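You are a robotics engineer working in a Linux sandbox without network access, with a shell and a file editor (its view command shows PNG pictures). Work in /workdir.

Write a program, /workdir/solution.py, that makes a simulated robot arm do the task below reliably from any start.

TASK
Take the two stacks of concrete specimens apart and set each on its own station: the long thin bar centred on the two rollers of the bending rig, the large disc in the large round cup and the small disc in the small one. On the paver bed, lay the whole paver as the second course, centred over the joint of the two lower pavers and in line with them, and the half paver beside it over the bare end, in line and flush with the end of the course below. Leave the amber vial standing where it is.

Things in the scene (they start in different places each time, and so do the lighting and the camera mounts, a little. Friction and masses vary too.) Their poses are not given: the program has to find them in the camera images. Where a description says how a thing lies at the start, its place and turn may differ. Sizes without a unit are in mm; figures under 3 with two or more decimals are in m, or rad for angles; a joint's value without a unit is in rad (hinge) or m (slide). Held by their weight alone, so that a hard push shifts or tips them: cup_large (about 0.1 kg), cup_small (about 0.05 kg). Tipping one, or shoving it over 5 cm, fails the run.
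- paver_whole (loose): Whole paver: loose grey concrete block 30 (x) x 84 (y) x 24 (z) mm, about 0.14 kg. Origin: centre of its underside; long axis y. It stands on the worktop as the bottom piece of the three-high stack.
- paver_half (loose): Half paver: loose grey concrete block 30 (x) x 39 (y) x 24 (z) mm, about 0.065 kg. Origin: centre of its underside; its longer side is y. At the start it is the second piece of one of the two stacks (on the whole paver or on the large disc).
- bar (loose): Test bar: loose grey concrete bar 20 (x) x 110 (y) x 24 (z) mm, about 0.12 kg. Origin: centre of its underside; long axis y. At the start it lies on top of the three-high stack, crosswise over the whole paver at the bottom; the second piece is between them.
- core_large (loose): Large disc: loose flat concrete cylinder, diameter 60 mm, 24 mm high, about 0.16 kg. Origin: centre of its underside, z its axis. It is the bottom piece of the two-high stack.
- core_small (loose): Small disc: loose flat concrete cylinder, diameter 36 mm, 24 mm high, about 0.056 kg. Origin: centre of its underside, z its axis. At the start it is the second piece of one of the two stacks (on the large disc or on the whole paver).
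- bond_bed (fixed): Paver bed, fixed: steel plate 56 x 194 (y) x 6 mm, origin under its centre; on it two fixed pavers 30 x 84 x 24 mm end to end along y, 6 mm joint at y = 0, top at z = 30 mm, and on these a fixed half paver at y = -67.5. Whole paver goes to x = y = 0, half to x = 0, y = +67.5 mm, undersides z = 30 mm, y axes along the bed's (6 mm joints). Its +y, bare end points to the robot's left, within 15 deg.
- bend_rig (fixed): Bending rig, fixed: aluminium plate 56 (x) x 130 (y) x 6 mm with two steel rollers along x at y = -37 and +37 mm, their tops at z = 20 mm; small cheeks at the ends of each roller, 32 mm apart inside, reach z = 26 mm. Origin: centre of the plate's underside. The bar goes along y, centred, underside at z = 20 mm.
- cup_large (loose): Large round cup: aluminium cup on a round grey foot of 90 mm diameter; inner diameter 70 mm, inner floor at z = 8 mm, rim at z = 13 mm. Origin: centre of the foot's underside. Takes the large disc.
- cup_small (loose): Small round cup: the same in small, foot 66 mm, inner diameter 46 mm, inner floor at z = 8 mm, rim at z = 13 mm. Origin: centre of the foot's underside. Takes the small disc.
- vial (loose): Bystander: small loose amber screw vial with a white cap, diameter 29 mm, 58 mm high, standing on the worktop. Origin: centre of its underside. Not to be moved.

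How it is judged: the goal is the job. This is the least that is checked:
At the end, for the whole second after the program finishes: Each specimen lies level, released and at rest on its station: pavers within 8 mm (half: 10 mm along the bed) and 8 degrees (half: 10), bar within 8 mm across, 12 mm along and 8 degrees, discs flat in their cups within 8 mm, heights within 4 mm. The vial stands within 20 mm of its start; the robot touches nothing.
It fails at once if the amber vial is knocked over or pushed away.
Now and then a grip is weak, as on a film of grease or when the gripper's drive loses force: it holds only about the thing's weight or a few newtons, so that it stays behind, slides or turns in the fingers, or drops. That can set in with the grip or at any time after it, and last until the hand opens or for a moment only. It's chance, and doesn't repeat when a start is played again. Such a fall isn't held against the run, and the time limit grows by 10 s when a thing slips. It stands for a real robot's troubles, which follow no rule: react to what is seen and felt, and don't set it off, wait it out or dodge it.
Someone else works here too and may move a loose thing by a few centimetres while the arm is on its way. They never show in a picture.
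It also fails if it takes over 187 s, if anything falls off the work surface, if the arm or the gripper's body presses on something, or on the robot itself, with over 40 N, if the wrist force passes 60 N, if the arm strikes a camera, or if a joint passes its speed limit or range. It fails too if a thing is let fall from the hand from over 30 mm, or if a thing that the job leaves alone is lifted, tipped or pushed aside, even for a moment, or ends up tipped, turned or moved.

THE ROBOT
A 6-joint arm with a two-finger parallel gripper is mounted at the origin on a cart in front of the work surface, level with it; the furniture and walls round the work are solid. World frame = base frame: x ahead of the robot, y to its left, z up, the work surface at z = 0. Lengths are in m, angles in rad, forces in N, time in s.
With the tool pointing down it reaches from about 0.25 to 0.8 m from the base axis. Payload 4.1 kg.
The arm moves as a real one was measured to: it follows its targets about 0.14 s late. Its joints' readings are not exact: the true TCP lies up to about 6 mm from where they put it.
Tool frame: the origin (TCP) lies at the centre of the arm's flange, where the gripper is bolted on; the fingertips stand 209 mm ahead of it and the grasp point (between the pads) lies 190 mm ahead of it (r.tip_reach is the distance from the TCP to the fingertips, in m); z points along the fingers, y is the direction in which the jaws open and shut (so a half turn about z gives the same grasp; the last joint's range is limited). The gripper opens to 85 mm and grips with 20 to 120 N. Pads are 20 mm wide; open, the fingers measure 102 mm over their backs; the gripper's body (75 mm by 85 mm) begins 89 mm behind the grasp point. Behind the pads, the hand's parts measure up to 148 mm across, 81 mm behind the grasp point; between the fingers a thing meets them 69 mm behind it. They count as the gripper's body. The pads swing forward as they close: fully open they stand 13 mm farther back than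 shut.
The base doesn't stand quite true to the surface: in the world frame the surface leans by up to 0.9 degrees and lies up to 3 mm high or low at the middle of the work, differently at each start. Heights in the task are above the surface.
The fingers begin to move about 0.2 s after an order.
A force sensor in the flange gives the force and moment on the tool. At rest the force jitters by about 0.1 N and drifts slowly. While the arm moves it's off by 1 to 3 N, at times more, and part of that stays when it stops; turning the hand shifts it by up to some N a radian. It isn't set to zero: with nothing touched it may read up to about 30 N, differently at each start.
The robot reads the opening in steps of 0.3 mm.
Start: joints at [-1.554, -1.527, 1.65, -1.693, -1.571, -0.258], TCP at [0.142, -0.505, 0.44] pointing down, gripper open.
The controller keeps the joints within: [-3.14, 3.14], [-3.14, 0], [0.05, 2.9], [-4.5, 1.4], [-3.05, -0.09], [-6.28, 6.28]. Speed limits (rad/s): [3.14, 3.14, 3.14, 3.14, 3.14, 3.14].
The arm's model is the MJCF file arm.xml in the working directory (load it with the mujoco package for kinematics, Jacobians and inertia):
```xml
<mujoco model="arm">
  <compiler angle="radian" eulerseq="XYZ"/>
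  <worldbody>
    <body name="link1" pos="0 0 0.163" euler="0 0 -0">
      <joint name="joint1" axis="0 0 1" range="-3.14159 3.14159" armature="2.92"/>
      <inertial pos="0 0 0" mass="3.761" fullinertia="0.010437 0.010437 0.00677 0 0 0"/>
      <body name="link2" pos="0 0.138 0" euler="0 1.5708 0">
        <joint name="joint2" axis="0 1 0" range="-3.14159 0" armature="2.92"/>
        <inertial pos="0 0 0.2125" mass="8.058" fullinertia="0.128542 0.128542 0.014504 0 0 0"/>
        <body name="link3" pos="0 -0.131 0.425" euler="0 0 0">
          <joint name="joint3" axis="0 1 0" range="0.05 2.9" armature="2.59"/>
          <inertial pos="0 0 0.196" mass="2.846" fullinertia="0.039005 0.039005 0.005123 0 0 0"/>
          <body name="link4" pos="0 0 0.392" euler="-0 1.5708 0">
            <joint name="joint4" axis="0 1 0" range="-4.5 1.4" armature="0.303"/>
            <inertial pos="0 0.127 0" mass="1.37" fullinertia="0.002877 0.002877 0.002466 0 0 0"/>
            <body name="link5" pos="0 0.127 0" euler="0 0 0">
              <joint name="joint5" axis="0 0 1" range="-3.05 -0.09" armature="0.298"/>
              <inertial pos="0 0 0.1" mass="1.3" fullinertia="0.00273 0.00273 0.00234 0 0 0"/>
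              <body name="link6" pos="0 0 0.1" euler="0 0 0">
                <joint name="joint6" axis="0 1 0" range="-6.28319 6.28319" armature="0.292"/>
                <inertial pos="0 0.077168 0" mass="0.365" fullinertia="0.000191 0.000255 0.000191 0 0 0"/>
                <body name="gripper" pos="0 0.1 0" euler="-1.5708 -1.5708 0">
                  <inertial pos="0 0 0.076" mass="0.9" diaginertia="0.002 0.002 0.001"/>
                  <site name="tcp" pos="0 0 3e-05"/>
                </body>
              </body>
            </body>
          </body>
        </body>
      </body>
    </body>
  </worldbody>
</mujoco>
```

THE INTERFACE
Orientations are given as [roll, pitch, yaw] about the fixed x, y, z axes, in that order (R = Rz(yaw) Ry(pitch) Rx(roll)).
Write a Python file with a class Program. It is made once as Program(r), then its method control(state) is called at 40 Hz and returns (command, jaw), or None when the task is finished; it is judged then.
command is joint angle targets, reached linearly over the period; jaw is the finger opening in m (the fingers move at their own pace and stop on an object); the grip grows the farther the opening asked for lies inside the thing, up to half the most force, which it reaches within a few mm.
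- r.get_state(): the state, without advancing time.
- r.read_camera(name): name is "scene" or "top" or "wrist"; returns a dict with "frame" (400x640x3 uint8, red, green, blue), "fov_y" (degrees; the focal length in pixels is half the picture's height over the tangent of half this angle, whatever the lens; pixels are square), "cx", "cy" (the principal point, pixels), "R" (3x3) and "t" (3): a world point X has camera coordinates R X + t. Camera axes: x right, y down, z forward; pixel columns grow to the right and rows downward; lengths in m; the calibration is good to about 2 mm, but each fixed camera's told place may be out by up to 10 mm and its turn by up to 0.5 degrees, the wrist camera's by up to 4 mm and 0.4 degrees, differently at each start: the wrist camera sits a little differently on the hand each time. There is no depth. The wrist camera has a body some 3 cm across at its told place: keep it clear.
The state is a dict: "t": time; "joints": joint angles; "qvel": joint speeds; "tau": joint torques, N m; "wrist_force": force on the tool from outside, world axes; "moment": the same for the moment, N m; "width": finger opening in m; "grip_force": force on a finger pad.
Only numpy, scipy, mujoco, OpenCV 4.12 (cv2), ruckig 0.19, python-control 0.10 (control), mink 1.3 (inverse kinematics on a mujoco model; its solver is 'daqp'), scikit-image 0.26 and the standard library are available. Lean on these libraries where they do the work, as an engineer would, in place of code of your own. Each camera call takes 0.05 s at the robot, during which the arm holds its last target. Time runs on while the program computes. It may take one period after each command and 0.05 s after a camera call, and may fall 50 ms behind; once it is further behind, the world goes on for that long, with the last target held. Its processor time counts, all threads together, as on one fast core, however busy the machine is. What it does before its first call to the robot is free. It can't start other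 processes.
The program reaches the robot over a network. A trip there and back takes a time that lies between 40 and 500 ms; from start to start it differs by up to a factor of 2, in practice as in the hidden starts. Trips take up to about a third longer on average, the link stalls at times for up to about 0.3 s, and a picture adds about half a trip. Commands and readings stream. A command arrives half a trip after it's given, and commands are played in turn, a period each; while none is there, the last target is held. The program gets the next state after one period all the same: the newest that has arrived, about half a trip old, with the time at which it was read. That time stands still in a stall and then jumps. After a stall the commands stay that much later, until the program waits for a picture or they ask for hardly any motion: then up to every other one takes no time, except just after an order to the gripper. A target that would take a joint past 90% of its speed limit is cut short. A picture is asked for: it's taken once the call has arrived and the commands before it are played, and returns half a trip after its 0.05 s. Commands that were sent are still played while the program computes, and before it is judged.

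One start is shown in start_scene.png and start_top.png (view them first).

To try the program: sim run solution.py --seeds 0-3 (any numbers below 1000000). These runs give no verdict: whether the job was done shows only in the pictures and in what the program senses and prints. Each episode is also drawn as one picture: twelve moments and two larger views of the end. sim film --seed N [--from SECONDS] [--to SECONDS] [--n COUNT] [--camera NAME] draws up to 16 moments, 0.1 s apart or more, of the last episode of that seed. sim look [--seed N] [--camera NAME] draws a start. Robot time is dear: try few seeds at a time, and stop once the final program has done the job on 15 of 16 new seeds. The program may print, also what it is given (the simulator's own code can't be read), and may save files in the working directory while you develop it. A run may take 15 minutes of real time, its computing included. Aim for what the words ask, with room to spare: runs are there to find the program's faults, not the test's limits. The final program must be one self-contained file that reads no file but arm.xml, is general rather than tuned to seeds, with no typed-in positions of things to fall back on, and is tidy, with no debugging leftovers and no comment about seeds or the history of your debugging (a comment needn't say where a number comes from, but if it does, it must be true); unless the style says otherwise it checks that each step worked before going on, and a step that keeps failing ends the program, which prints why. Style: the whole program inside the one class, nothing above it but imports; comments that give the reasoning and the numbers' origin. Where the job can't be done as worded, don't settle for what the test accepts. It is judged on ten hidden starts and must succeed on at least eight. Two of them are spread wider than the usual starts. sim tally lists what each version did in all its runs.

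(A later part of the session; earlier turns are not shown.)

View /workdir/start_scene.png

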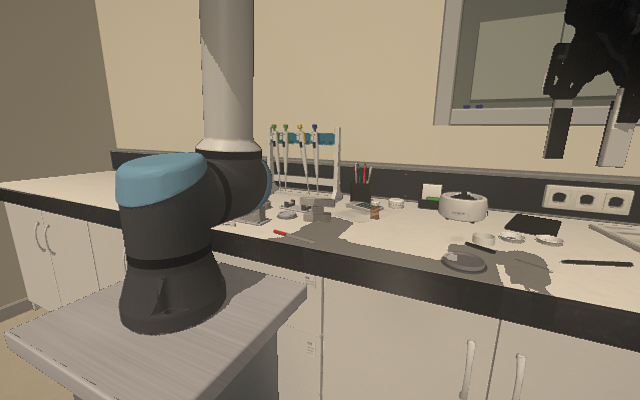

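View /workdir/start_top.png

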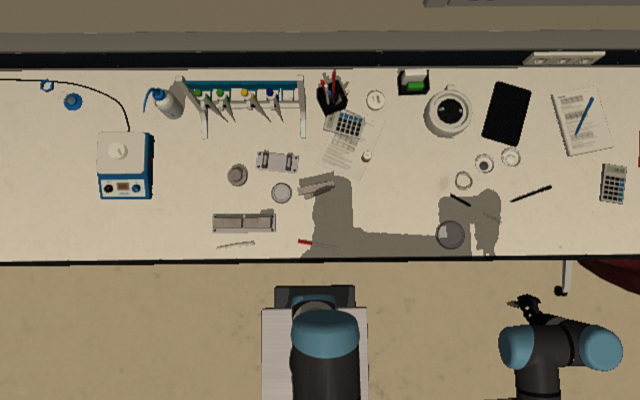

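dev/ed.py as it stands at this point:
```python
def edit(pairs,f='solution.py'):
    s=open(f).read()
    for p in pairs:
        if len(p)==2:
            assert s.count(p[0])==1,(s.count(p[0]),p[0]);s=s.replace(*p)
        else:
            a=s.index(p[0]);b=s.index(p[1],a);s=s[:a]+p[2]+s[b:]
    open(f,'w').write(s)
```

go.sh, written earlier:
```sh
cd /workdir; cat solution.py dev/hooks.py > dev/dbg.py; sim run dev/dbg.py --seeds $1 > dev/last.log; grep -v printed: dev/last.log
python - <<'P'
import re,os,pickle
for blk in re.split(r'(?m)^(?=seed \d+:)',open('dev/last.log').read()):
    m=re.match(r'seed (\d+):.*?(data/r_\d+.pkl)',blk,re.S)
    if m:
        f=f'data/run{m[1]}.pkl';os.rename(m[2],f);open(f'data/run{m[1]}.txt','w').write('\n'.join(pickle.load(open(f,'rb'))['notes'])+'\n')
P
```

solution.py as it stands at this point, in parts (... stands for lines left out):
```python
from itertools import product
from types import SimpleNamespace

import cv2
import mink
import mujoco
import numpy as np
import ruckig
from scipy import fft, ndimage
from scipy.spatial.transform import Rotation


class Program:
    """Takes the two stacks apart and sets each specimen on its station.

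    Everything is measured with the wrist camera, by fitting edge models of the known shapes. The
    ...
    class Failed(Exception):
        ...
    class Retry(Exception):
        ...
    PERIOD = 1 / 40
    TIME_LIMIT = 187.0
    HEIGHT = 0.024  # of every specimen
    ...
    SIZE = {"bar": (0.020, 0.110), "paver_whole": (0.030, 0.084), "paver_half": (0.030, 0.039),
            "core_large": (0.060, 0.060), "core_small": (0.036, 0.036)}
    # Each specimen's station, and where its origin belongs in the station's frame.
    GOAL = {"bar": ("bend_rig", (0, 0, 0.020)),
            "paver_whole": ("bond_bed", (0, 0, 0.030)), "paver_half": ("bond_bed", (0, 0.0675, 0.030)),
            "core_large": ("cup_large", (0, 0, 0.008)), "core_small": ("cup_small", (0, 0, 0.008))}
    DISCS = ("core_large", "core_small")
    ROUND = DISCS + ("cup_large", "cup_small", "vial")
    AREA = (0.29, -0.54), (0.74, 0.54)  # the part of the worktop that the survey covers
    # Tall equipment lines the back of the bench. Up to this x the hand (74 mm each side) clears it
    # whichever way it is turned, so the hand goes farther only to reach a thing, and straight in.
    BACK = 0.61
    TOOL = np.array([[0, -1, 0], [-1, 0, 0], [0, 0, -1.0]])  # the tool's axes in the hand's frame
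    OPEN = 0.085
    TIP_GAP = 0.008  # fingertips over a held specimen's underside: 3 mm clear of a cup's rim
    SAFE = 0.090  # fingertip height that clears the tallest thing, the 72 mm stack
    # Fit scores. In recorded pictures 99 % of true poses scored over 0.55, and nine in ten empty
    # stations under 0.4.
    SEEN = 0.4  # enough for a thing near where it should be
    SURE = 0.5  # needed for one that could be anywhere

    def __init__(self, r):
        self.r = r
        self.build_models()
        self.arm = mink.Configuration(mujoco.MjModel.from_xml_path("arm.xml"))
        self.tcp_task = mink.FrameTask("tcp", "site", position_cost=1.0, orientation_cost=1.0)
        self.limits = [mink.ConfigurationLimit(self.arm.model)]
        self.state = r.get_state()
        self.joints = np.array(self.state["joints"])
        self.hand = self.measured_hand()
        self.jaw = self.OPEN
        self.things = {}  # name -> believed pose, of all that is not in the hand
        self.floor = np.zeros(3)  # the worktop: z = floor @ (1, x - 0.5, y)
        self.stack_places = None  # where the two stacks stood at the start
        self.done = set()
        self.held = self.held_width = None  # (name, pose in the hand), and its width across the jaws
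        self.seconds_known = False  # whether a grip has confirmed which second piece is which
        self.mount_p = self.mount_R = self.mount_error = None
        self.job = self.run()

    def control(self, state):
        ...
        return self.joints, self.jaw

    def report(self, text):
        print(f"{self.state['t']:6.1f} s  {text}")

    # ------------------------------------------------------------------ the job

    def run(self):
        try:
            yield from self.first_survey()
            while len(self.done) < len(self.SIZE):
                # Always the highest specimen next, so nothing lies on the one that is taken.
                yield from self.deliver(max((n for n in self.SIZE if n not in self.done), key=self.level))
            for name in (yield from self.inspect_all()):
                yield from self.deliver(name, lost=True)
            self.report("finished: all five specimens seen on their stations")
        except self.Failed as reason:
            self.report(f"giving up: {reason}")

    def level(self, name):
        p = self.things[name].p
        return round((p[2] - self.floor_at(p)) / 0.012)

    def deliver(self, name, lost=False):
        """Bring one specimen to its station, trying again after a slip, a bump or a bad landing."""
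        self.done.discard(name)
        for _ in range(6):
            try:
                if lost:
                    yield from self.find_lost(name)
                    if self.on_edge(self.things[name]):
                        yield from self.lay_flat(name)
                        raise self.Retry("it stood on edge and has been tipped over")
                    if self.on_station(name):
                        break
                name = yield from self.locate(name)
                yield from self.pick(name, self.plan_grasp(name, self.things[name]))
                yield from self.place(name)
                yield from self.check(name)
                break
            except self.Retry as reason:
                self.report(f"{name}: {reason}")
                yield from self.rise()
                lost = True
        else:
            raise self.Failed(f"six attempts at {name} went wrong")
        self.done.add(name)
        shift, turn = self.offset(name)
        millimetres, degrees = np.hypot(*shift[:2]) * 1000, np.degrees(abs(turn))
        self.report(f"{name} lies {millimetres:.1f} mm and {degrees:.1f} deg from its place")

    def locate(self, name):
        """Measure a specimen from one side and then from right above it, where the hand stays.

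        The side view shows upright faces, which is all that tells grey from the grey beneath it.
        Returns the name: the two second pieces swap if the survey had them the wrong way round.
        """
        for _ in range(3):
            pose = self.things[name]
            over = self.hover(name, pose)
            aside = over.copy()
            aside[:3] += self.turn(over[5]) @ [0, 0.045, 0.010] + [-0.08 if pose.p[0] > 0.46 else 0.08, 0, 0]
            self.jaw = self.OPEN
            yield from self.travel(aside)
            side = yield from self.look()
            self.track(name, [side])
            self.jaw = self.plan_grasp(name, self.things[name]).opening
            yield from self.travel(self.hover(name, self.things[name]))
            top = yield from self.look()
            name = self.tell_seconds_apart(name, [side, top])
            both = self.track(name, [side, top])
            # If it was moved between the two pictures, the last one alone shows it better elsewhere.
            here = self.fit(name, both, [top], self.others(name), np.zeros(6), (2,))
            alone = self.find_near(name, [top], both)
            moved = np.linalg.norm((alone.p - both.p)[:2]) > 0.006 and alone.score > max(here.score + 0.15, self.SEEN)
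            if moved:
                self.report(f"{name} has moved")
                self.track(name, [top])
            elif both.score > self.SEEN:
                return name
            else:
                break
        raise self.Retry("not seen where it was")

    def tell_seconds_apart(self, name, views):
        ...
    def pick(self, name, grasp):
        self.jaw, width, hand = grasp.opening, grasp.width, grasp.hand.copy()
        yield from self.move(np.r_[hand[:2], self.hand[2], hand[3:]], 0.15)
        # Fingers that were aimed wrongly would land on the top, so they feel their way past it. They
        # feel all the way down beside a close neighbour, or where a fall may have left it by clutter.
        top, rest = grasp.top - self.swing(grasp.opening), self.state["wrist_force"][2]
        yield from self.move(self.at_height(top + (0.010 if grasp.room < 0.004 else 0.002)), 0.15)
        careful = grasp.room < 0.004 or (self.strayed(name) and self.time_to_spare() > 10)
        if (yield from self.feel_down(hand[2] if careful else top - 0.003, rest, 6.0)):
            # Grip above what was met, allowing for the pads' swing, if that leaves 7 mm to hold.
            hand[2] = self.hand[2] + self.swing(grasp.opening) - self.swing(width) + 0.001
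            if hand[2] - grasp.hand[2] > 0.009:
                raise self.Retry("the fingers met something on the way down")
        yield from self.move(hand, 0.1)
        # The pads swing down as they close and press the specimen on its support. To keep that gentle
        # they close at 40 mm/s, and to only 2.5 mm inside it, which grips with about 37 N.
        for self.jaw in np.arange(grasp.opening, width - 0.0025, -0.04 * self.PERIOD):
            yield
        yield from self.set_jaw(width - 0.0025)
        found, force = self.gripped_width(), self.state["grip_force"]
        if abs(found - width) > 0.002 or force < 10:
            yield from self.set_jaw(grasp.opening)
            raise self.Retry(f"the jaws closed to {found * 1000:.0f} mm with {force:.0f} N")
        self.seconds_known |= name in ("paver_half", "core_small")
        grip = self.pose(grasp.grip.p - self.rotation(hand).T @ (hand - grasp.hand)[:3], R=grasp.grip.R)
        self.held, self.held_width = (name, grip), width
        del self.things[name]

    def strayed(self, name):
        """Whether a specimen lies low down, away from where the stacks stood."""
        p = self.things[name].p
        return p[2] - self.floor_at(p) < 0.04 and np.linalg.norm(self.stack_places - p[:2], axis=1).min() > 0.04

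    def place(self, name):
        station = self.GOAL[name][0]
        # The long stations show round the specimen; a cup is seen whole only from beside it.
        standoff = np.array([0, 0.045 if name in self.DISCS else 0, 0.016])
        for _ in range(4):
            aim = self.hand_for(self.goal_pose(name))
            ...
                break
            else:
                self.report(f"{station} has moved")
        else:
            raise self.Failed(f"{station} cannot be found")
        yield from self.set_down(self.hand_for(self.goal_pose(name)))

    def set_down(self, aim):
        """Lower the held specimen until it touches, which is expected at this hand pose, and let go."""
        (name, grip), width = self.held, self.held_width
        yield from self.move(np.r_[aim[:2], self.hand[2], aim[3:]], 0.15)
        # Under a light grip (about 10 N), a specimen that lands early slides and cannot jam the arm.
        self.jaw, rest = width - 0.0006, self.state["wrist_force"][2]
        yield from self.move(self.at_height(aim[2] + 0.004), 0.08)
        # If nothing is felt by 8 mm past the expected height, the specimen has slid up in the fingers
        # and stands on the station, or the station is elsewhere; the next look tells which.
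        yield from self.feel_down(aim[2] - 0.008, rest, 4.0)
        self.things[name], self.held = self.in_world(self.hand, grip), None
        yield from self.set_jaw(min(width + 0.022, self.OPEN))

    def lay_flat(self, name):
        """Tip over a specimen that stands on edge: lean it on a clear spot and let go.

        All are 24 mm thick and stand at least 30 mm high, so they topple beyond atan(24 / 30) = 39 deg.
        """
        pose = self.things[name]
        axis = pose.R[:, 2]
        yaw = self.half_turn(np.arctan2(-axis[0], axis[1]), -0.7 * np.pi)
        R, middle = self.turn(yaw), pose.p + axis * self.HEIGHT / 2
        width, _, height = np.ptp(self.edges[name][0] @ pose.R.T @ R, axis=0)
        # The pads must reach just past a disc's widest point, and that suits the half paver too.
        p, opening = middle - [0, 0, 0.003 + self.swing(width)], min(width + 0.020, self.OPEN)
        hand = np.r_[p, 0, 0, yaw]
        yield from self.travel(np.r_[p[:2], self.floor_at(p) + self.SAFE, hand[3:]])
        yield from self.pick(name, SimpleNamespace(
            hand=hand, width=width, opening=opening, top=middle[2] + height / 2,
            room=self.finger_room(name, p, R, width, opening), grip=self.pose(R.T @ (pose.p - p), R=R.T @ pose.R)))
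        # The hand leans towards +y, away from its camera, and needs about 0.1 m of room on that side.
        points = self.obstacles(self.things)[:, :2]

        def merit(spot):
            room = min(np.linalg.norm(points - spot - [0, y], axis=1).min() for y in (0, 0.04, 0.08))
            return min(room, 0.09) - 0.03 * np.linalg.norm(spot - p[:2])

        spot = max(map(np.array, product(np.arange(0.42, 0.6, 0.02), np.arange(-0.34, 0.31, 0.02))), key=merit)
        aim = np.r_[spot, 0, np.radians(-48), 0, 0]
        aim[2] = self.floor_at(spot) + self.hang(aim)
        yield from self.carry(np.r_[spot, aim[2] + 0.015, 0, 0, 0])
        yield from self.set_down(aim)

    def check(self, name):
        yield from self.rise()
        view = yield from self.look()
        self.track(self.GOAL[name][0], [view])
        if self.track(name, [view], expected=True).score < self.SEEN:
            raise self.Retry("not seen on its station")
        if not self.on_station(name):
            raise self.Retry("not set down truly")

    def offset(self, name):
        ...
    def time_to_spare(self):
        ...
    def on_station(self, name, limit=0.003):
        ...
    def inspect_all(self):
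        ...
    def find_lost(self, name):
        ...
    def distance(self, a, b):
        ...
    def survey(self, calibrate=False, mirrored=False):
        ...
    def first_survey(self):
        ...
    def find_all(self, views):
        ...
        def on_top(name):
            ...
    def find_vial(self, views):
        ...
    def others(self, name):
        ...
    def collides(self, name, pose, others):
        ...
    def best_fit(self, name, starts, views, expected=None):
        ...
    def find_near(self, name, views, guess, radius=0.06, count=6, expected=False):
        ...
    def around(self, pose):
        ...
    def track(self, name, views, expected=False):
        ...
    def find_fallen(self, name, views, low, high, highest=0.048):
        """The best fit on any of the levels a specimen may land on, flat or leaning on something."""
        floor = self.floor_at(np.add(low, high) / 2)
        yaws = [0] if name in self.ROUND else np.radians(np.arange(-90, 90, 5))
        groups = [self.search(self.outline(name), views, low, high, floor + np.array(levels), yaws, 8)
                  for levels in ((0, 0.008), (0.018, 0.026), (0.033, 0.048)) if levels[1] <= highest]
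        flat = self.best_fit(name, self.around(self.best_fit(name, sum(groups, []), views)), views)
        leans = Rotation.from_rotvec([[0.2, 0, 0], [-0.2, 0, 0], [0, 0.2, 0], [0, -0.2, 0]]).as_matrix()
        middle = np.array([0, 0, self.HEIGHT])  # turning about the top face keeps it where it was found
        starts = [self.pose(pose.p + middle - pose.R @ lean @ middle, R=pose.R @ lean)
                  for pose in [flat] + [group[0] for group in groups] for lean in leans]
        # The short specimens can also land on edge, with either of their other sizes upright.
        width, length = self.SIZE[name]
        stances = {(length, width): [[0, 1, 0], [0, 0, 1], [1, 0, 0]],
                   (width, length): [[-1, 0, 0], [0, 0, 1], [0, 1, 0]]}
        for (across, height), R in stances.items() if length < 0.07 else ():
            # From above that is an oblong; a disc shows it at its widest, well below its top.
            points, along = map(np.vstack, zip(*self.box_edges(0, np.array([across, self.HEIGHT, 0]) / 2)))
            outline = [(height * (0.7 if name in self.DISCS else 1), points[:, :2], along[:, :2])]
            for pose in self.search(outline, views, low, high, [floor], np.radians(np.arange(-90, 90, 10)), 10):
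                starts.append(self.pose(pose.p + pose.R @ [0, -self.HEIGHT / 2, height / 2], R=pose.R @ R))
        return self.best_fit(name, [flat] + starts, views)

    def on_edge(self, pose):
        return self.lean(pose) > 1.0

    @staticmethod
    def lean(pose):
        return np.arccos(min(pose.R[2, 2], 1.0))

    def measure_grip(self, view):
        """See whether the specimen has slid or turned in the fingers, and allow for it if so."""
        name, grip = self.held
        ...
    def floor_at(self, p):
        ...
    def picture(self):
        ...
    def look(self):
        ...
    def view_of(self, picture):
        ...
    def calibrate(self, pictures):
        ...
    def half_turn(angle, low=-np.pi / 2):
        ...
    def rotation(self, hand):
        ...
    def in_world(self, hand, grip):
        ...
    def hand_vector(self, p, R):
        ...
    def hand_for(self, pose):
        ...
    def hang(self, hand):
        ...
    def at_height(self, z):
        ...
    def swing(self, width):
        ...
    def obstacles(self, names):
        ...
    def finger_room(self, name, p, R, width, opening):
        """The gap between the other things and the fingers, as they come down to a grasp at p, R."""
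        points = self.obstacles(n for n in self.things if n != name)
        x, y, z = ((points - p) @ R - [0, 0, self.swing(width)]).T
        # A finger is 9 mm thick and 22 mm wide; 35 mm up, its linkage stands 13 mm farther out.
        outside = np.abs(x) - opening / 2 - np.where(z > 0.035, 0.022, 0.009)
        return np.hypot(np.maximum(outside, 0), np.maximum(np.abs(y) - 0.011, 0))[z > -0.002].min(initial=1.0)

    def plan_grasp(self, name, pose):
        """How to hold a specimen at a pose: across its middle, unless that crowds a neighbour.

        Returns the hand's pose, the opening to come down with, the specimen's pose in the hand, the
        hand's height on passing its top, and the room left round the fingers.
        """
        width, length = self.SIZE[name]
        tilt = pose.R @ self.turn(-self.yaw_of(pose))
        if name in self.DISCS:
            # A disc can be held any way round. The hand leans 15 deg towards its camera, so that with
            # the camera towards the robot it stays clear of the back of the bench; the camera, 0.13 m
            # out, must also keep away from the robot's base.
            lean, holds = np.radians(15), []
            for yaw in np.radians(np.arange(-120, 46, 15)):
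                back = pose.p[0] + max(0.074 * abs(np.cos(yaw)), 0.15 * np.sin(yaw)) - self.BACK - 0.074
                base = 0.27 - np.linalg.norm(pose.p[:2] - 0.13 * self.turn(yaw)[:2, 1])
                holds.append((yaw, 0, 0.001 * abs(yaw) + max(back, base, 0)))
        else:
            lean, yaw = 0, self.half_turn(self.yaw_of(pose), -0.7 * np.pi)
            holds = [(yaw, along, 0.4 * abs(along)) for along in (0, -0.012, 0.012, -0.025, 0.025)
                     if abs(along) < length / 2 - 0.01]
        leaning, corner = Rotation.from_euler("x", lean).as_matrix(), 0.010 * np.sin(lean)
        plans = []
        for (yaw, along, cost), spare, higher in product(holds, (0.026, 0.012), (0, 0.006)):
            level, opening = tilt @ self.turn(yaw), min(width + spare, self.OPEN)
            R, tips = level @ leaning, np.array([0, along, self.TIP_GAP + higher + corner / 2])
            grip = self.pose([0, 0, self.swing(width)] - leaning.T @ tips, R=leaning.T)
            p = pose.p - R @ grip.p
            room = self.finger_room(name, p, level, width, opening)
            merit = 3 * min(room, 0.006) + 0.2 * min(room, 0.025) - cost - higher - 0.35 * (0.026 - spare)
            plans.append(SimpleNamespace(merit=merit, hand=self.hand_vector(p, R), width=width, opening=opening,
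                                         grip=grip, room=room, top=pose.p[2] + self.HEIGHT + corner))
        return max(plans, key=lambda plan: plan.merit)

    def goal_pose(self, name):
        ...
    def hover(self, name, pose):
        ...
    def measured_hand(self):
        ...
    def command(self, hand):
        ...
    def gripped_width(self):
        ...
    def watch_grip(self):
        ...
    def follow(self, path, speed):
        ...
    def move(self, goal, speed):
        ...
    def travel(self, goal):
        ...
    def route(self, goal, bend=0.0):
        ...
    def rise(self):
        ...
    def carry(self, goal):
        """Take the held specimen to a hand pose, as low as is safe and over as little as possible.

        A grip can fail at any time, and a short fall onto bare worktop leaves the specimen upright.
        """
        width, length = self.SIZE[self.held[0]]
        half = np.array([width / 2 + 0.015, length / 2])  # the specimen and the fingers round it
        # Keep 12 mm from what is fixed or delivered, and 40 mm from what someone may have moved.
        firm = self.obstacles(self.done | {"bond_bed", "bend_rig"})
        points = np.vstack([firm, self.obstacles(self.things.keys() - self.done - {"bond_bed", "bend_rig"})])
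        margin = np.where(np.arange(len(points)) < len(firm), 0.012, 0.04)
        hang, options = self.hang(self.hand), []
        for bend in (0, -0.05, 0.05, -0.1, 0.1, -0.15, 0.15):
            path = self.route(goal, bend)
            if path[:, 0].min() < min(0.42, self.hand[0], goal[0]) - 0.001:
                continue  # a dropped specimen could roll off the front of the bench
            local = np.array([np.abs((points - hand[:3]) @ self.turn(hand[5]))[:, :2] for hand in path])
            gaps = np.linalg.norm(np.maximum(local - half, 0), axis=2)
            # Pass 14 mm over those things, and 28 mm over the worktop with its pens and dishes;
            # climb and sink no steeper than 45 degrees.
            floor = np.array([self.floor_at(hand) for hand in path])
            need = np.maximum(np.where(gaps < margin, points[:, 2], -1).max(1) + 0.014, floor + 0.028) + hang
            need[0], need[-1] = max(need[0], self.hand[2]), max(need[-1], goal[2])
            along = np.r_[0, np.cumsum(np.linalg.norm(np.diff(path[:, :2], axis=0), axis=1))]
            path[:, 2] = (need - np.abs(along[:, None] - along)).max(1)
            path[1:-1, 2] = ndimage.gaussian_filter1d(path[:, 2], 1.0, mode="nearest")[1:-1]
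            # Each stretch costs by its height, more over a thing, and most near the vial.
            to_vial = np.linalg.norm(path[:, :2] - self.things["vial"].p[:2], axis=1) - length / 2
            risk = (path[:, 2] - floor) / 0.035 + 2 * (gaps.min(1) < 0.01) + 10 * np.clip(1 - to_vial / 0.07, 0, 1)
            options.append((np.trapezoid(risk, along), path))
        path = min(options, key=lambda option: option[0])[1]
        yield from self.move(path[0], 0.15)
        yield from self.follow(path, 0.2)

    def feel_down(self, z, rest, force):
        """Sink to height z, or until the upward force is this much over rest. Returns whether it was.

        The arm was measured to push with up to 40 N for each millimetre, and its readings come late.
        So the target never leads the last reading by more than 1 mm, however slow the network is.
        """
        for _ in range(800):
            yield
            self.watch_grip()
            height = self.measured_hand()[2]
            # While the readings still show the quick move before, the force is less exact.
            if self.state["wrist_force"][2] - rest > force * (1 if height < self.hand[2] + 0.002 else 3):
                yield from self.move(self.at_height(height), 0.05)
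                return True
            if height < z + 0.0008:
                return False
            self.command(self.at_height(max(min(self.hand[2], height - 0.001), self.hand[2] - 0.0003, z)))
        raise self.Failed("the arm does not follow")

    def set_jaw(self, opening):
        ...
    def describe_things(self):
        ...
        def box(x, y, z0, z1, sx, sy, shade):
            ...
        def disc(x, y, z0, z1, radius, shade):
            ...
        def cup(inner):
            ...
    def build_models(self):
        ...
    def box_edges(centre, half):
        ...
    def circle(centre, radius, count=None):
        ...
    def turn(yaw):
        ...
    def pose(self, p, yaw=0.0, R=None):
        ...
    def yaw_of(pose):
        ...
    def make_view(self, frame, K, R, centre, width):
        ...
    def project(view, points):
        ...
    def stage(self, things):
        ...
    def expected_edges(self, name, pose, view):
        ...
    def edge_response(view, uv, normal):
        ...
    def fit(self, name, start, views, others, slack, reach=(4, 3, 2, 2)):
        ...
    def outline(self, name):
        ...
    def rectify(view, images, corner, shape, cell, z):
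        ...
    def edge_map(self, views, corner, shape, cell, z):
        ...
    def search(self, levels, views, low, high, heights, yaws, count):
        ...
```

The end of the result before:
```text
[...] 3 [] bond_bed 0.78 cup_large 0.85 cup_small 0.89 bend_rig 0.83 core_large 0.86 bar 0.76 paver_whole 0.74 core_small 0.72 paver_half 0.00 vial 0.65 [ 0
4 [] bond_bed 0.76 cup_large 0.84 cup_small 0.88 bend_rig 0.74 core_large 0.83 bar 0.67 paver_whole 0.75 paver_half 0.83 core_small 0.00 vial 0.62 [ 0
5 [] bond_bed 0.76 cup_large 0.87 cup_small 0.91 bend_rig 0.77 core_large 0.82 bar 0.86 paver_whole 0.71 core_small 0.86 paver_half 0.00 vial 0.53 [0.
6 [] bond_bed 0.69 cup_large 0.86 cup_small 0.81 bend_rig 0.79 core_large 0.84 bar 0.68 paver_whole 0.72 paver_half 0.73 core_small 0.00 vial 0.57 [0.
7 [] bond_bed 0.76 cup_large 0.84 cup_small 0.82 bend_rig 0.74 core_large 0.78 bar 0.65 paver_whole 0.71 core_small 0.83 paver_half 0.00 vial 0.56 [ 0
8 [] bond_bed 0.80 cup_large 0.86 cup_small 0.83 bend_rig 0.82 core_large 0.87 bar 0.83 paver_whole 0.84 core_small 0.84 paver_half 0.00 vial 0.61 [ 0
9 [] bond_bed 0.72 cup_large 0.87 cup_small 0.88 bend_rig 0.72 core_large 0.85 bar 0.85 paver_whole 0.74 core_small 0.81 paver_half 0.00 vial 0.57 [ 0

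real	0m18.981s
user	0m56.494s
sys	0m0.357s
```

```bash
cd /workdir; awk 'length>120{print FNR}' solution.py; md5sum solution.py; sim run solution.py --seeds 300-307 | tee dev/f1.log | grep -v -e printed:
```

```text
cd48cc5aaff059c76609f58ca97e0c06  solution.py
seed 300: ran (114.38 s, 6.97 s of it while the program computed)
  peaks (forces smoothed over 0.04 s; joint_speed as a share of its limit): {'wrist_N': 15.69, 'joint_speed': 0.42}; upsets: ['cup_large was moved 15 mm at 14.3 s']
      29.7 s  bar lies 0.4 mm and 0.1 deg from its place
      48.5 s  paver_half lies 0.4 mm and 0.3 deg from its place
      65.8 s  core_small lies 0.7 mm and 0.0 deg from its place
      82.0 s  paver_whole lies 0.7 mm and 0.3 deg from its place
      93.4 s  cup_large has moved
     101.3 s  core_large lies 0.8 mm and 0.0 deg from its place
     110.9 s  finished: all five specimens seen on their stations
seed 301: ran (127.49 s, 7.15 s of it while the program computed)
  peaks (forces smoothed over 0.04 s; joint_speed as a share of its limit): {'wrist_N': 20.66, 'joint_speed': 0.57}; upsets: ['cup_large was moved 23 mm at 62.1 s']
      32.7 s  bar lies 0.8 mm and 0.3 deg from its place
      49.7 s  paver_half lies 0.6 mm and 0.3 deg from its place
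      70.8 s  core_small lies 1.3 mm and 0.0 deg from its place
      89.3 s  paver_whole lies 1.0 mm and 0.7 deg from its place
     104.5 s  cup_large has moved
     113.1 s  core_large lies 1.5 mm and 0.0 deg from its place
     124.0 s  finished: all five specimens seen on their stations
seed 302: ran (120.39 s, 6.69 s of it while the program computed)
  peaks (forces smoothed over 0.04 s; joint_speed as a share of its limit): {'wrist_N': 16.61, 'joint_speed': 0.46}; upsets: ['cup_large was moved 35 mm at 16.1 s']
      29.7 s  bar lies 0.4 mm and 0.2 deg from its place
      50.3 s  paver_half lies 0.3 mm and 0.1 deg from its place
      68.0 s  core_small lies 1.4 mm and 0.0 deg from its place
      86.8 s  paver_whole lies 0.2 mm and 0.1 deg from its place
      99.8 s  cup_large has moved
     107.7 s  core_large lies 0.7 mm and 0.0 deg from its place
     117.2 s  finished: all five specimens seen on their stations
seed 303: ran (128.18 s, 6.96 s of it while the program computed)
  peaks (forces smoothed over 0.04 s; joint_speed as a share of its limit): {'wrist_N': 13.28, 'joint_speed': 0.52}
      32.5 s  bar lies 0.3 mm and 0.4 deg from its place
      52.4 s  paver_half lies 0.7 mm and 0.4 deg from its place
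      73.9 s  core_small lies 0.6 mm and 0.0 deg from its place
      93.5 s  paver_whole lies 1.2 mm and 0.6 deg from its place
     114.5 s  core_large lies 1.2 mm and 0.0 deg from its place
     124.6 s  finished: all five specimens seen on their stations
seed 304: ran (121.06 s, 6.52 s of it while the program computed)
  peaks (forces smoothed over 0.04 s; joint_speed as a share of its limit): {'wrist_N': 17.47, 'joint_speed': 0.46}
      29.7 s  bar lies 0.2 mm and 0.2 deg from its place
      48.7 s  paver_half lies 0.2 mm and 0.3 deg from its place
      69.6 s  core_small lies 0.6 mm and 0.0 deg from its place
      89.9 s  paver_whole lies 0.4 mm and 0.1 deg from its place
     108.5 s  core_large lies 0.6 mm and 0.0 deg from its place
     117.8 s  finished: all five specimens seen on their stations
seed 305: stopped at 31.67 s: the force at the wrist passed 60 N (31.67 s, 3.78 s of it while the program computed)
  peaks (forces smoothed over 0.04 s; joint_speed as a share of its limit): {'wrist_N': 68.6, 'joint_speed': 0.33}; upsets: ['cup_large was moved 32 mm at 14.3 s']
      23.1 s  bar: it slipped out of the fingers
seed 306: ran (115.71 s, 6.73 s of it while the program computed)
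  peaks (forces smoothed over 0.04 s; joint_speed as a share of its limit): {'wrist_N': 18.42, 'joint_speed': 0.34}; upsets: ['cup_large was moved 31 mm at 38.7 s']
      27.4 s  bar lies 0.1 mm and 0.3 deg from its place
      46.4 s  paver_half lies 0.7 mm and 0.4 deg from its place
      62.5 s  core_small lies 0.4 mm and 0.0 deg from its place
      80.7 s  paver_whole lies 0.4 mm and 0.2 deg from its place
      95.2 s  cup_large has moved
     103.0 s  core_large lies 0.5 mm and 0.0 deg from its place
     112.6 s  finished: all five specimens seen on their stations
seed 307: ran (114.47 s, 7.46 s of it while the program computed)
  peaks (forces smoothed over 0.04 s; joint_speed as a share of its limit): {'wrist_N': 13.51, 'joint_speed': 0.32}
      30.5 s  bar lies 0.5 mm and 0.2 deg from its place
      47.7 s  paver_half lies 0.1 mm and 0.4 deg from its place
      66.6 s  core_small lies 1.3 mm and 0.0 deg from its place
      82.9 s  paver_whole lies 0.6 mm and 0.1 deg from its place
     101.7 s  core_large lies 1.7 mm and 0.0 deg from its place
     111.0 s  finished: all five specimens seen on their stations
seed 300 drawn, picture: /workdir/pics/film_60_300.png
seed 301 drawn, picture: /workdir/pics/film_60_301.png
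seed 302 drawn, picture: /workdir/pics/film_60_302.png
seed 303 drawn, picture: /workdir/pics/film_60_303.png
seed 304 drawn, picture: /workdir/pics/film_60_304.png
seed 305 drawn, picture: /workdir/pics/film_60_305.png
seed 306 drawn, picture: /workdir/pics/film_60_306.png
seed 307 drawn, picture: /workdir/pics/film_60_307.png
8 run
```

```bash
cd /workdir; sim film --seed 305 --from 21.5 --to 31.6 --n 16 --camera wrist
```

View /workdir/pics/film_60_305.png

```text
picture: /workdir/pics/part_4_305.png
```

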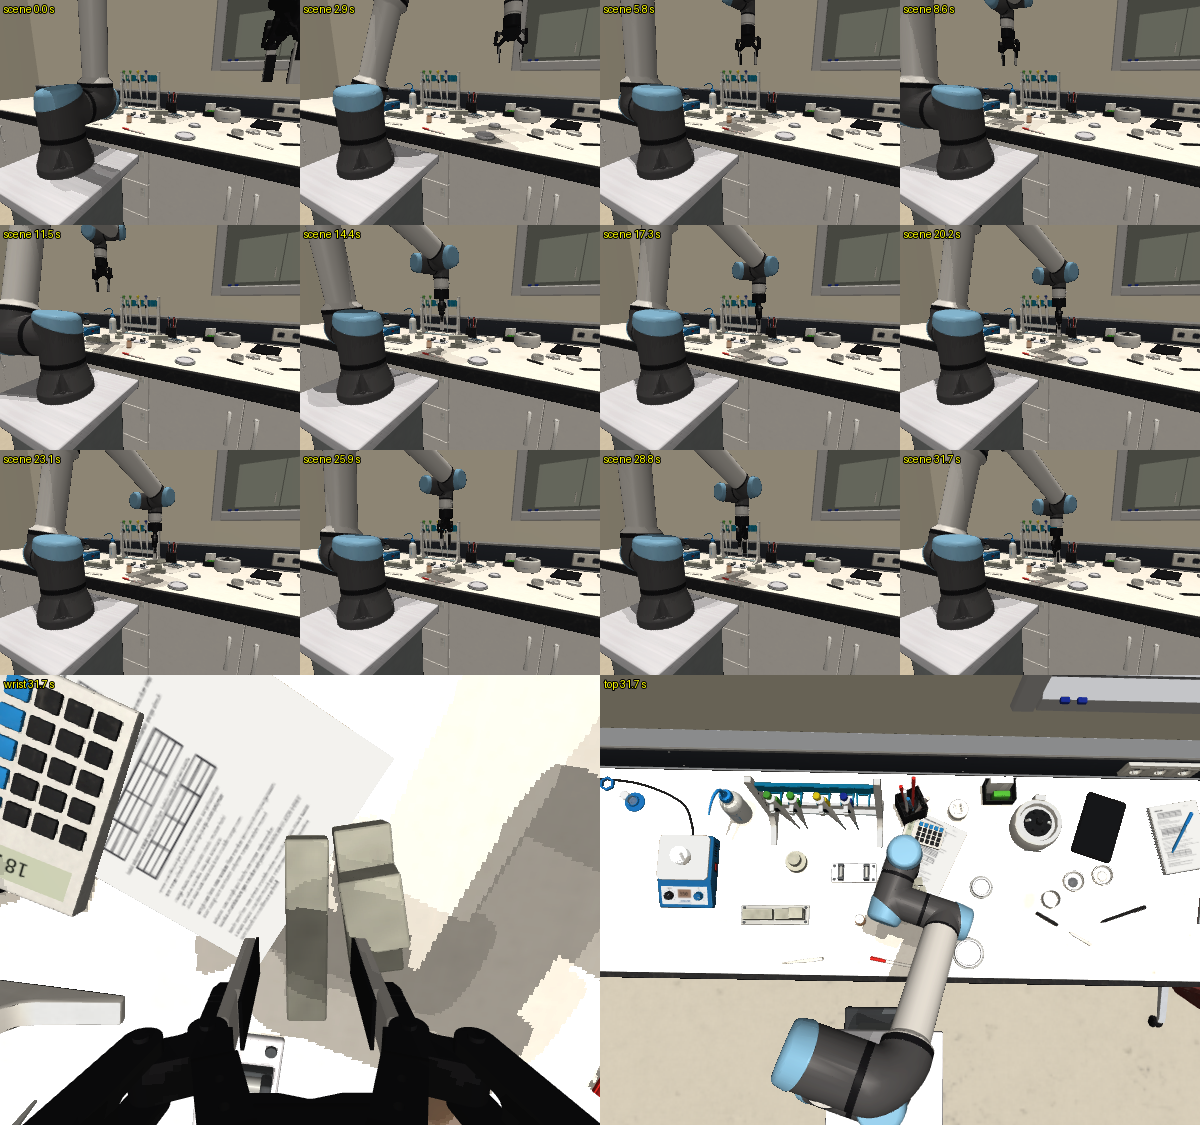

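View /workdir/pics/part_4_305.png

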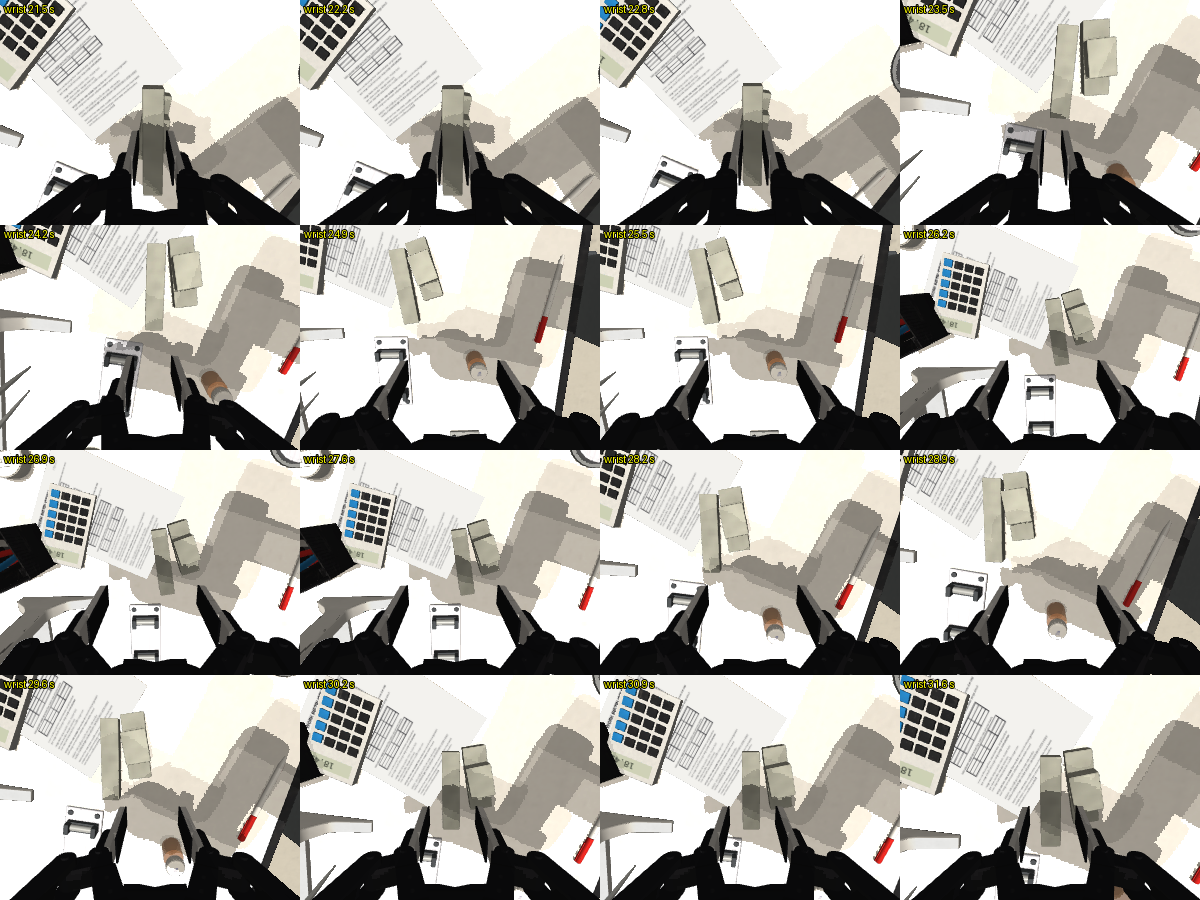

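```bash
cd /workdir; cat > dev/e14.py <<'EOF'
from ed import edit
edit([
("    def run(self):","    def locate(",'''    def run(self):
        try:
            yield from self.first_survey()
            yield from self.deliver_all()
            for name in (yield from self.inspect_all()):
                self.done.remove(name)
                yield from self.deliver_all(lost=name)
            self.report("finished: all five specimens seen on their stations")
        except self.Failed as reason:
            self.report(f"giving up: {reason}")

    def deliver_all(self, lost=None):
        """Bring each specimen to its station, trying again after a slip, a bump or a bad landing."""
        failures = dict.fromkeys(self.SIZE, 0)
        while len(self.done) < len(self.SIZE):
            name = lost or self.next_specimen()
            try:
                if lost:
                    yield from self.find_lost(name)
                    if self.on_edge(self.things[name]):
                        yield from self.lay_flat(name)
                        raise self.Retry("it stood on edge and has been tipped over")
                    lost = None
                    if not self.on_station(name):
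                        continue
                else:
                    name = yield from self.locate(name)
                    yield from self.pick(name, self.plan_grasp(name, self.things[name]))
                    yield from self.place(name)
                    yield from self.check(name)
            except self.Retry as reason:
                self.report(f"{name}: {reason}")
                yield from self.rise()
                lost = name
                failures[name] += 1
                if failures[name] == 5:
                    raise self.Failed(f"five attempts at {name} went wrong")
                continue
            self.done.add(name)
            shift, turn = self.offset(name)
            millimetres, degrees = np.hypot(*shift[:2]) * 1000, np.degrees(abs(turn))
            self.report(f"{name} lies {millimetres:.1f} mm and {degrees:.1f} deg from its place")

    def next_specimen(self):
        """One with nothing on it; of those, one with room for the fingers; of those, the highest."""
        waiting = [name for name in self.SIZE if name not in self.done]

        def covered(name):
            reach = self.SIZE[name][0] / 2 + 0.003
            return any(self.level(n) > self.level(name) and self.distance(n, name) < reach for n in waiting)

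        return max(waiting, key=lambda name: (
            not covered(name), self.plan_grasp(name, self.things[name]).room > self.TIGHT, self.level(name)))

    def level(self, name):
        """A thing's height over the worktop, in half specimens."""
        p = self.things[name].p
        return round((p[2] - self.floor_at(p)) / 0.012)

'''),
("    # Fit scores.","    TIGHT = 0.004  # with less room than this round the fingers, they may well touch\n    # Fit scores."),
("        yield from self.move(self.at_height(top + (0.010","        if (yield from self.feel_down(hand[2]",'''        yield from self.move(self.at_height(top + 0.002), 0.15)
        careful = grasp.room < self.TIGHT or (self.strayed(name) and self.time_to_spare() > 10)
'''),
("        self.held, self.held_width = (name, grip), width\n        del self.things[name]\n",'''        self.held, self.held_width = (name, grip), width
        del self.things[name]
        # Lift by more than the 16 mm that the pads overlap it, and see from the readings that it came
        # along: one that stayed behind would be dragged off its stack by the next move.
        yield from self.move(self.at_height(hand[2] + 0.023), 0.15)
        for _ in range(80):
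            if self.measured_hand()[2] > self.hand[2] - 0.001:
                break
            yield
            self.watch_grip()
        if self.state["grip_force"] < 10:
            yield from self.set_down(hand)
            raise self.Retry("the grip went weak, so it has been put back")
'''),
("        yield from self.pick(name, SimpleNamespace(","        # The hand leans towards +y",'''        room, highest = self.finger_room(name, p, R, width, opening)
        yield from self.pick(name, SimpleNamespace(
            hand=hand, width=width, opening=opening, room=room, top=max(middle[2] + height / 2, highest),
            grip=self.pose(R.T @ (pose.p - p), R=R.T @ pose.R)))
'''),
("        \"\"\"The gap between the other things and the fingers, as they come down to a grasp at p, R.\"\"\"",
 "        \"\"\"For fingers coming down to a grasp at p, R: their gap to the other things, and the height\n        of the tallest that they may touch.\"\"\""),
("        return np.hypot(np.maximum(outside, 0), np.maximum(np.abs(y) - 0.011, 0))[z > -0.002].min(initial=1.0)\n",
'''        gaps = np.where(z > -0.002, np.hypot(np.maximum(outside, 0), np.maximum(np.abs(y) - 0.011, 0)), 1.0)
        return gaps.min(), points[gaps < self.TIGHT, 2].max(initial=-1.0)
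'''),
("            room = self.finger_room(name, p, level, width, opening)\n","            room, highest = self.finger_room(name, p, level, width, opening)\n"),
("grip=grip, room=room, top=pose.p[2] + self.HEIGHT + corner))","grip=grip, room=room, top=max(pose.p[2] + self.HEIGHT, highest) + corner))"),
("            holds = [(yaw, along, 0.4 * abs(along))","        leaning, corner",'''            holds = [(yaw, 0, 0)] + [(yaw, side * along, 0.003 + 0.1 * along) for side in (-1, 1)
                                     for along in np.linspace(0, length / 2 - 0.010, 4)[1:]]
'''),
("hand's height on passing its top, and","hand's height on passing its top (or a close neighbour's), and"),
("half = np.array([width / 2 + 0.015, length / 2])  # the specimen and the fingers round it","half = np.array([width / 2 + 0.015, length / 2 + abs(self.held[1].p[1])])  # specimen and fingers"),
("for _ in range(800):","for _ in range(1600):"),
("            merit = 3 * min(room","            # The first 6 mm of room matter most; an off-centre, higher or narrower grasp must earn its cost.\n            merit = 3 * min(room"),
])
EOF
python dev/e14.py; python - <<'E'
import sys;sys.path.insert(0,'/workdir/dev')
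from ed import edit
edit([("            reach = self.SIZE[name][0] / 2 + 0.003\n            return any(self.level(n) > self.level(name) and self.distance(n, name) < reach for n in waiting)\n",
"""            pose, half = self.things[name], np.array(self.SIZE[name]) / 2 + 0.005
            return any(self.level(n) > self.level(name)
                       and np.all(np.abs((self.things[n].p - pose.p) @ pose.R)[:2] < half) for n in waiting)
""")],'/workdir/solution.py')
E
awk 'length>120{print FNR}' solution.py
cat > dev/beside.py <<'E'

Base2=Program
class Program(Base2):
    """Test only: lays the bar on the worktop close beside its stack, as a fall would."""
    def place(s,name):
        if name=='bar' and not hasattr(s,'hit'):
            s.hit=1;b=s.things['paver_whole'];p=b.p+b.R@[-.034,.016,0];aim=s.hand_for(s.pose(p,s.half_turn(s.yaw_of(b))))
            yield from s.move(np.r_[aim[:2],s.hand[2],aim[3:]],.1);yield from s.move(s.at_height(.05),.1)
            s.jaw=.024
            for _ in range(30):yield
            s.things[name]=s.pose(p);s.held=None
            raise s.Retry('TEST laid beside')
        yield from super().place(name)
E
bash dev/go.sh 305 dev/beside.py; grep feel data/run305.txt
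```

```text
seed 305: ran (136.45 s, 6.31 s of it while the program computed)
  peaks (forces smoothed over 0.04 s; joint_speed as a share of its limit): {'wrist_N': 12.75, 'joint_speed': 0.36}; upsets: ['cup_large was moved 32 mm at 14.2 s']
      24.8 s  bar: TEST laid beside
      47.7 s  paver_half lies 0.2 mm and 0.1 deg from its place
      67.9 s  core_small lies 1.9 mm and 0.0 deg from its place
      82.5 s  bar: the jaws closed to 24 mm with 59 N
     101.2 s  bar: the jaws closed to 24 mm with 59 N
     119.8 s  bar: the jaws closed to 24 mm with 59 N
     133.9 s  bar: the jaws closed to 24 mm with 59 N
     134.8 s  giving up: five attempts at bar went wrong
    data/r_77522017.pkl
seed 305 drawn, picture: /workdir/pics/film_61_305.png
1 run
  20.0   feel False from 5.0 end 0.0 above limit
  36.1   feel False from 5.0 end 0.0 above limit
  45.4   feel True from 12.0 end 8.8 above limit
  54.7   feel False from 5.0 end 0.0 above limit
  65.5   feel True from 12.0 end 7.4 above limit
  80.3   feel False from 15.5 end 0.0 above limit
  99.0   feel False from 15.5 end 0.0 above limit
 117.6   feel False from 15.5 end 0.0 above limit
 131.4   feel False from 5.0 end 0.0 above limit
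```

```bash
cd /workdir; cp solution.py dev/v2.py; cat > dev/e15.py <<'EOF'
from ed import edit
edit([
("from scipy.spatial.transform","from scipy.spatial import KDTree\nfrom scipy.spatial.transform"),
("    ROUND = DISCS","    LONG = (\"bar\", \"paver_whole\")\n    ROUND = DISCS"),
("        self.done = set()\n","        self.done = set()\n        self.on_side = {}  # long specimen -> whether the jaws have found it lying on its side\n"),
("        if abs(found - width) > 0.002 or force < 10:\n",'''        self.on_side.pop(name, None)
        if abs(found - width) > 0.002 or force < 10:
            if name in self.LONG and force > 10:
                self.on_side[name] = abs(found - self.HEIGHT) < 0.002
'''),
("    def set_down(self","    def check(",'''    def touch_down(self, aim):
        """Lower the held specimen until it touches, which is expected at this hand pose."""
        yield from self.move(np.r_[aim[:2], self.hand[2], aim[3:]], 0.15)
        # Under a light grip (about 10 N), a specimen that lands early slides and cannot jam the arm.
        self.jaw, rest = self.held_width - 0.0006, self.state["wrist_force"][2]
        yield from self.move(self.at_height(aim[2] + 0.004), 0.08)
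        # If nothing is felt by 8 mm past the expected height, the specimen has slid up in the fingers
        # and stands on the station, or the station is elsewhere; the next look tells which.
        yield from self.feel_down(aim[2] - 0.008, rest, 4.0)
        name, grip = self.held
        self.things[name], self.held = self.in_world(self.hand, grip), None

    def set_down(self, aim):
        yield from self.touch_down(aim)
        yield from self.set_jaw(min(self.held_width + 0.022, self.OPEN))

    def lay_flat(self, name):
        """Tip over a specimen that has landed on edge: lean it on a clear spot and let go.

        On edge it is 24 mm thick and topples beyond atan(24 / its height): 39 deg at most, but 50 deg
        for the bar. A short one is leant between the jaws. A long one can only be held across that
        thickness, so the jaws must lean with it, one finger underneath.
        """
        yield from self.pick_on_edge(name)
        lean = np.radians(60 if name == "bar" else 49)
        aim, side = self.tipping_place(name, lean)
        yield from self.carry(np.r_[aim[:2], aim[2] + 0.020, 0, 0, aim[5]])
        if name not in self.LONG:
            yield from self.set_down(aim)
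            return
        yield from self.touch_down(aim)
        # Open by 12 mm while the lower finger stays put, then draw that finger out from underneath.
        start, up = self.hand, np.r_[0, -side * np.cos(lean), np.sin(lean), 0, 0, 0]
        for gap in np.linspace(0, 0.012, 24):
            self.jaw = self.held_width + gap
            self.command(start + up * gap / 2)
            yield
        yield from self.move(self.hand + [0, side * 0.025, 0.002, 0, 0, 0], 0.04)

    def pick_on_edge(self, name):
        pose = self.things[name]
        axis, middle = pose.R[:, 1 if name in self.LONG else 2], pose.p + pose.R[:, 2] * self.HEIGHT / 2
        yaw = self.half_turn(np.arctan2(-axis[0], axis[1]), -0.7 * np.pi)
        R = self.turn(yaw)
        width, length, height = np.ptp(self.edges[name][0] @ pose.R.T @ R, axis=0)
        # A long one is held by its top 9 mm, so that the lower finger will clear the worktop. The pads
        # must reach just past a disc's widest point, and that suits the half paver too.
        tips = height / 2 - 0.009 if name in self.LONG else -0.003
        plans, opening = [], min(width + 0.016, self.OPEN)
        for along in sorted(np.linspace(-1, 1, 7) * (length / 2 - 0.010), key=abs):
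            p = middle + R @ [0, along, tips - self.swing(width)]
            room, highest = self.finger_room(name, p, R, width, opening)
            plans.append(SimpleNamespace(hand=np.r_[p, 0, 0, yaw], width=width, opening=opening, room=room,
                                         top=max(middle[2] + height / 2, highest),
                                         grip=self.pose(R.T @ (pose.p - p), R=R.T @ pose.R)))
        grasp = max(plans, key=lambda plan: min(plan.room, 0.006))
        yield from self.travel(np.r_[grasp.hand[:2], self.floor_at(middle) + self.SAFE, grasp.hand[3:]])
        yield from self.pick(name, grasp)

    def tipping_place(self, name, lean):
        """The clearest hand pose for leaning the held specimen along the bench, and the sign of that way."""
        things, options = KDTree(self.obstacles(self.things)[:, :2]), []
        # With a short specimen the hand leans away from its camera; with a long one either way will do.
        for side, yaw in ((1, -np.pi / 2), (-1, -np.pi / 2)) if name in self.LONG else ((1, 0),):
            turned = np.r_[0, 0, 0, -side * lean, 0, yaw]
            pose = self.in_world(turned, self.held[1])
            specimen = (self.edges[name][0][::8] @ pose.R.T + pose.p)[:, :2]
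            specimen = np.vstack([specimen, specimen + [0, side * 0.02]])
            hand = np.outer(np.linspace(0.04, 0.18, 5), [0, side])  # low down for 0.18 m, and 75 mm thick
            for spot in product(np.arange(0.44, 0.59, 0.02), side * np.arange(-0.34, 0.17, 0.02)):
                room = min(things.query(specimen + spot)[0].min(), things.query(hand + spot)[0].min() - 0.038)
                aim = np.r_[spot, self.floor_at(spot) + self.hang(turned) + 0.002, turned[3:]]
                options.append((min(room, 0.04) - 0.02 * np.linalg.norm(spot - self.hand[:2]), room, aim, side))
        _, room, aim, side = max(options, key=lambda option: option[0])
        if room < 0:
            raise self.Failed(f"there is no room to tip {name} over")
        return aim, side

'''),
("        # The short specimens can also land on edge,","    def on_edge(",'''        width, length = self.SIZE[name]
        all_round = np.radians(np.arange(-90, 90, 5))
        # It can also land on edge. For each way: its sizes across, along and up, and its axes.
        if name in self.LONG:
            stances = {(self.HEIGHT, length, width): [[0, 0, -1], [0, 1, 0], [1, 0, 0]]}
        else:
            stances = {(length, self.HEIGHT, width): [[0, 1, 0], [0, 0, 1], [1, 0, 0]],
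                       (width, self.HEIGHT, length): [[-1, 0, 0], [0, 0, 1], [0, 1, 0]]}
        on_edge = []
        for (across, along, height), R in stances.items():
            # From above that is an oblong; a disc shows it at its widest, well below its top.
            points, directions = map(np.vstack, zip(*self.box_edges(0, np.array([across, along, 0]) / 2)))
            outline = [(height * (0.7 if name in self.DISCS else 1), points[:, :2], directions[:, :2])]
            origin = [0, 0, height / 2] - np.array(R)[:, 2] * self.HEIGHT / 2
            for pose in self.search(outline, views, low, high, [floor], all_round, 10):
                on_edge.append(self.pose(pose.p + pose.R @ origin, R=pose.R @ R))
        # The bar looks much the same either way, so what the jaws have found counts for more.
        choice = {True: on_edge, False: [flat] + starts, None: [flat] + starts + on_edge}
        return self.best_fit(name, choice[self.on_side.get(name)], views)

'''),
])
EOF
python dev/e15.py; awk 'length>120{print FNR}' solution.py; bash dev/go.sh 305 dev/beside.py; grep feel data/run305.txt
```

```text
seed 305: ran (141.94 s, 7.21 s of it while the program computed)
  peaks (forces smoothed over 0.04 s; joint_speed as a share of its limit): {'wrist_N': 15.74, 'joint_speed': 0.39}; upsets: ['cup_large was moved 32 mm at 14.3 s']
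      24.9 s  bar: TEST laid beside
      48.3 s  paver_half lies 0.3 mm and 0.0 deg from its place
      68.3 s  core_small lies 0.8 mm and 0.0 deg from its place
      86.2 s  bar lies 2.1 mm and 1.6 deg from its place
     106.3 s  paver_whole lies 0.5 mm and 0.2 deg from its place
     120.8 s  cup_large has moved
     138.8 s  finished: all five specimens seen on their stations
    data/r_77522017.pkl
seed 305 drawn, picture: /workdir/pics/film_62_305.png
1 run
  20.1   feel False from 5.0 end 0.0 above limit
  36.3   feel False from 5.0 end 0.0 above limit
  46.1   feel True from 12.0 end 7.5 above limit
  55.3   feel False from 5.0 end 0.0 above limit
  66.0   feel True from 12.0 end 7.6 above limit
  76.0   feel False from 5.0 end 0.0 above limit
  84.0   feel True from 12.0 end 10.6 above limit
  93.5   feel False from 5.0 end 0.0 above limit
 104.1   feel True from 12.0 end 6.5 above limit
 113.6   feel False from 5.0 end 0.0 above limit
 126.6   feel True from 12.0 end 6.6 above limit
```

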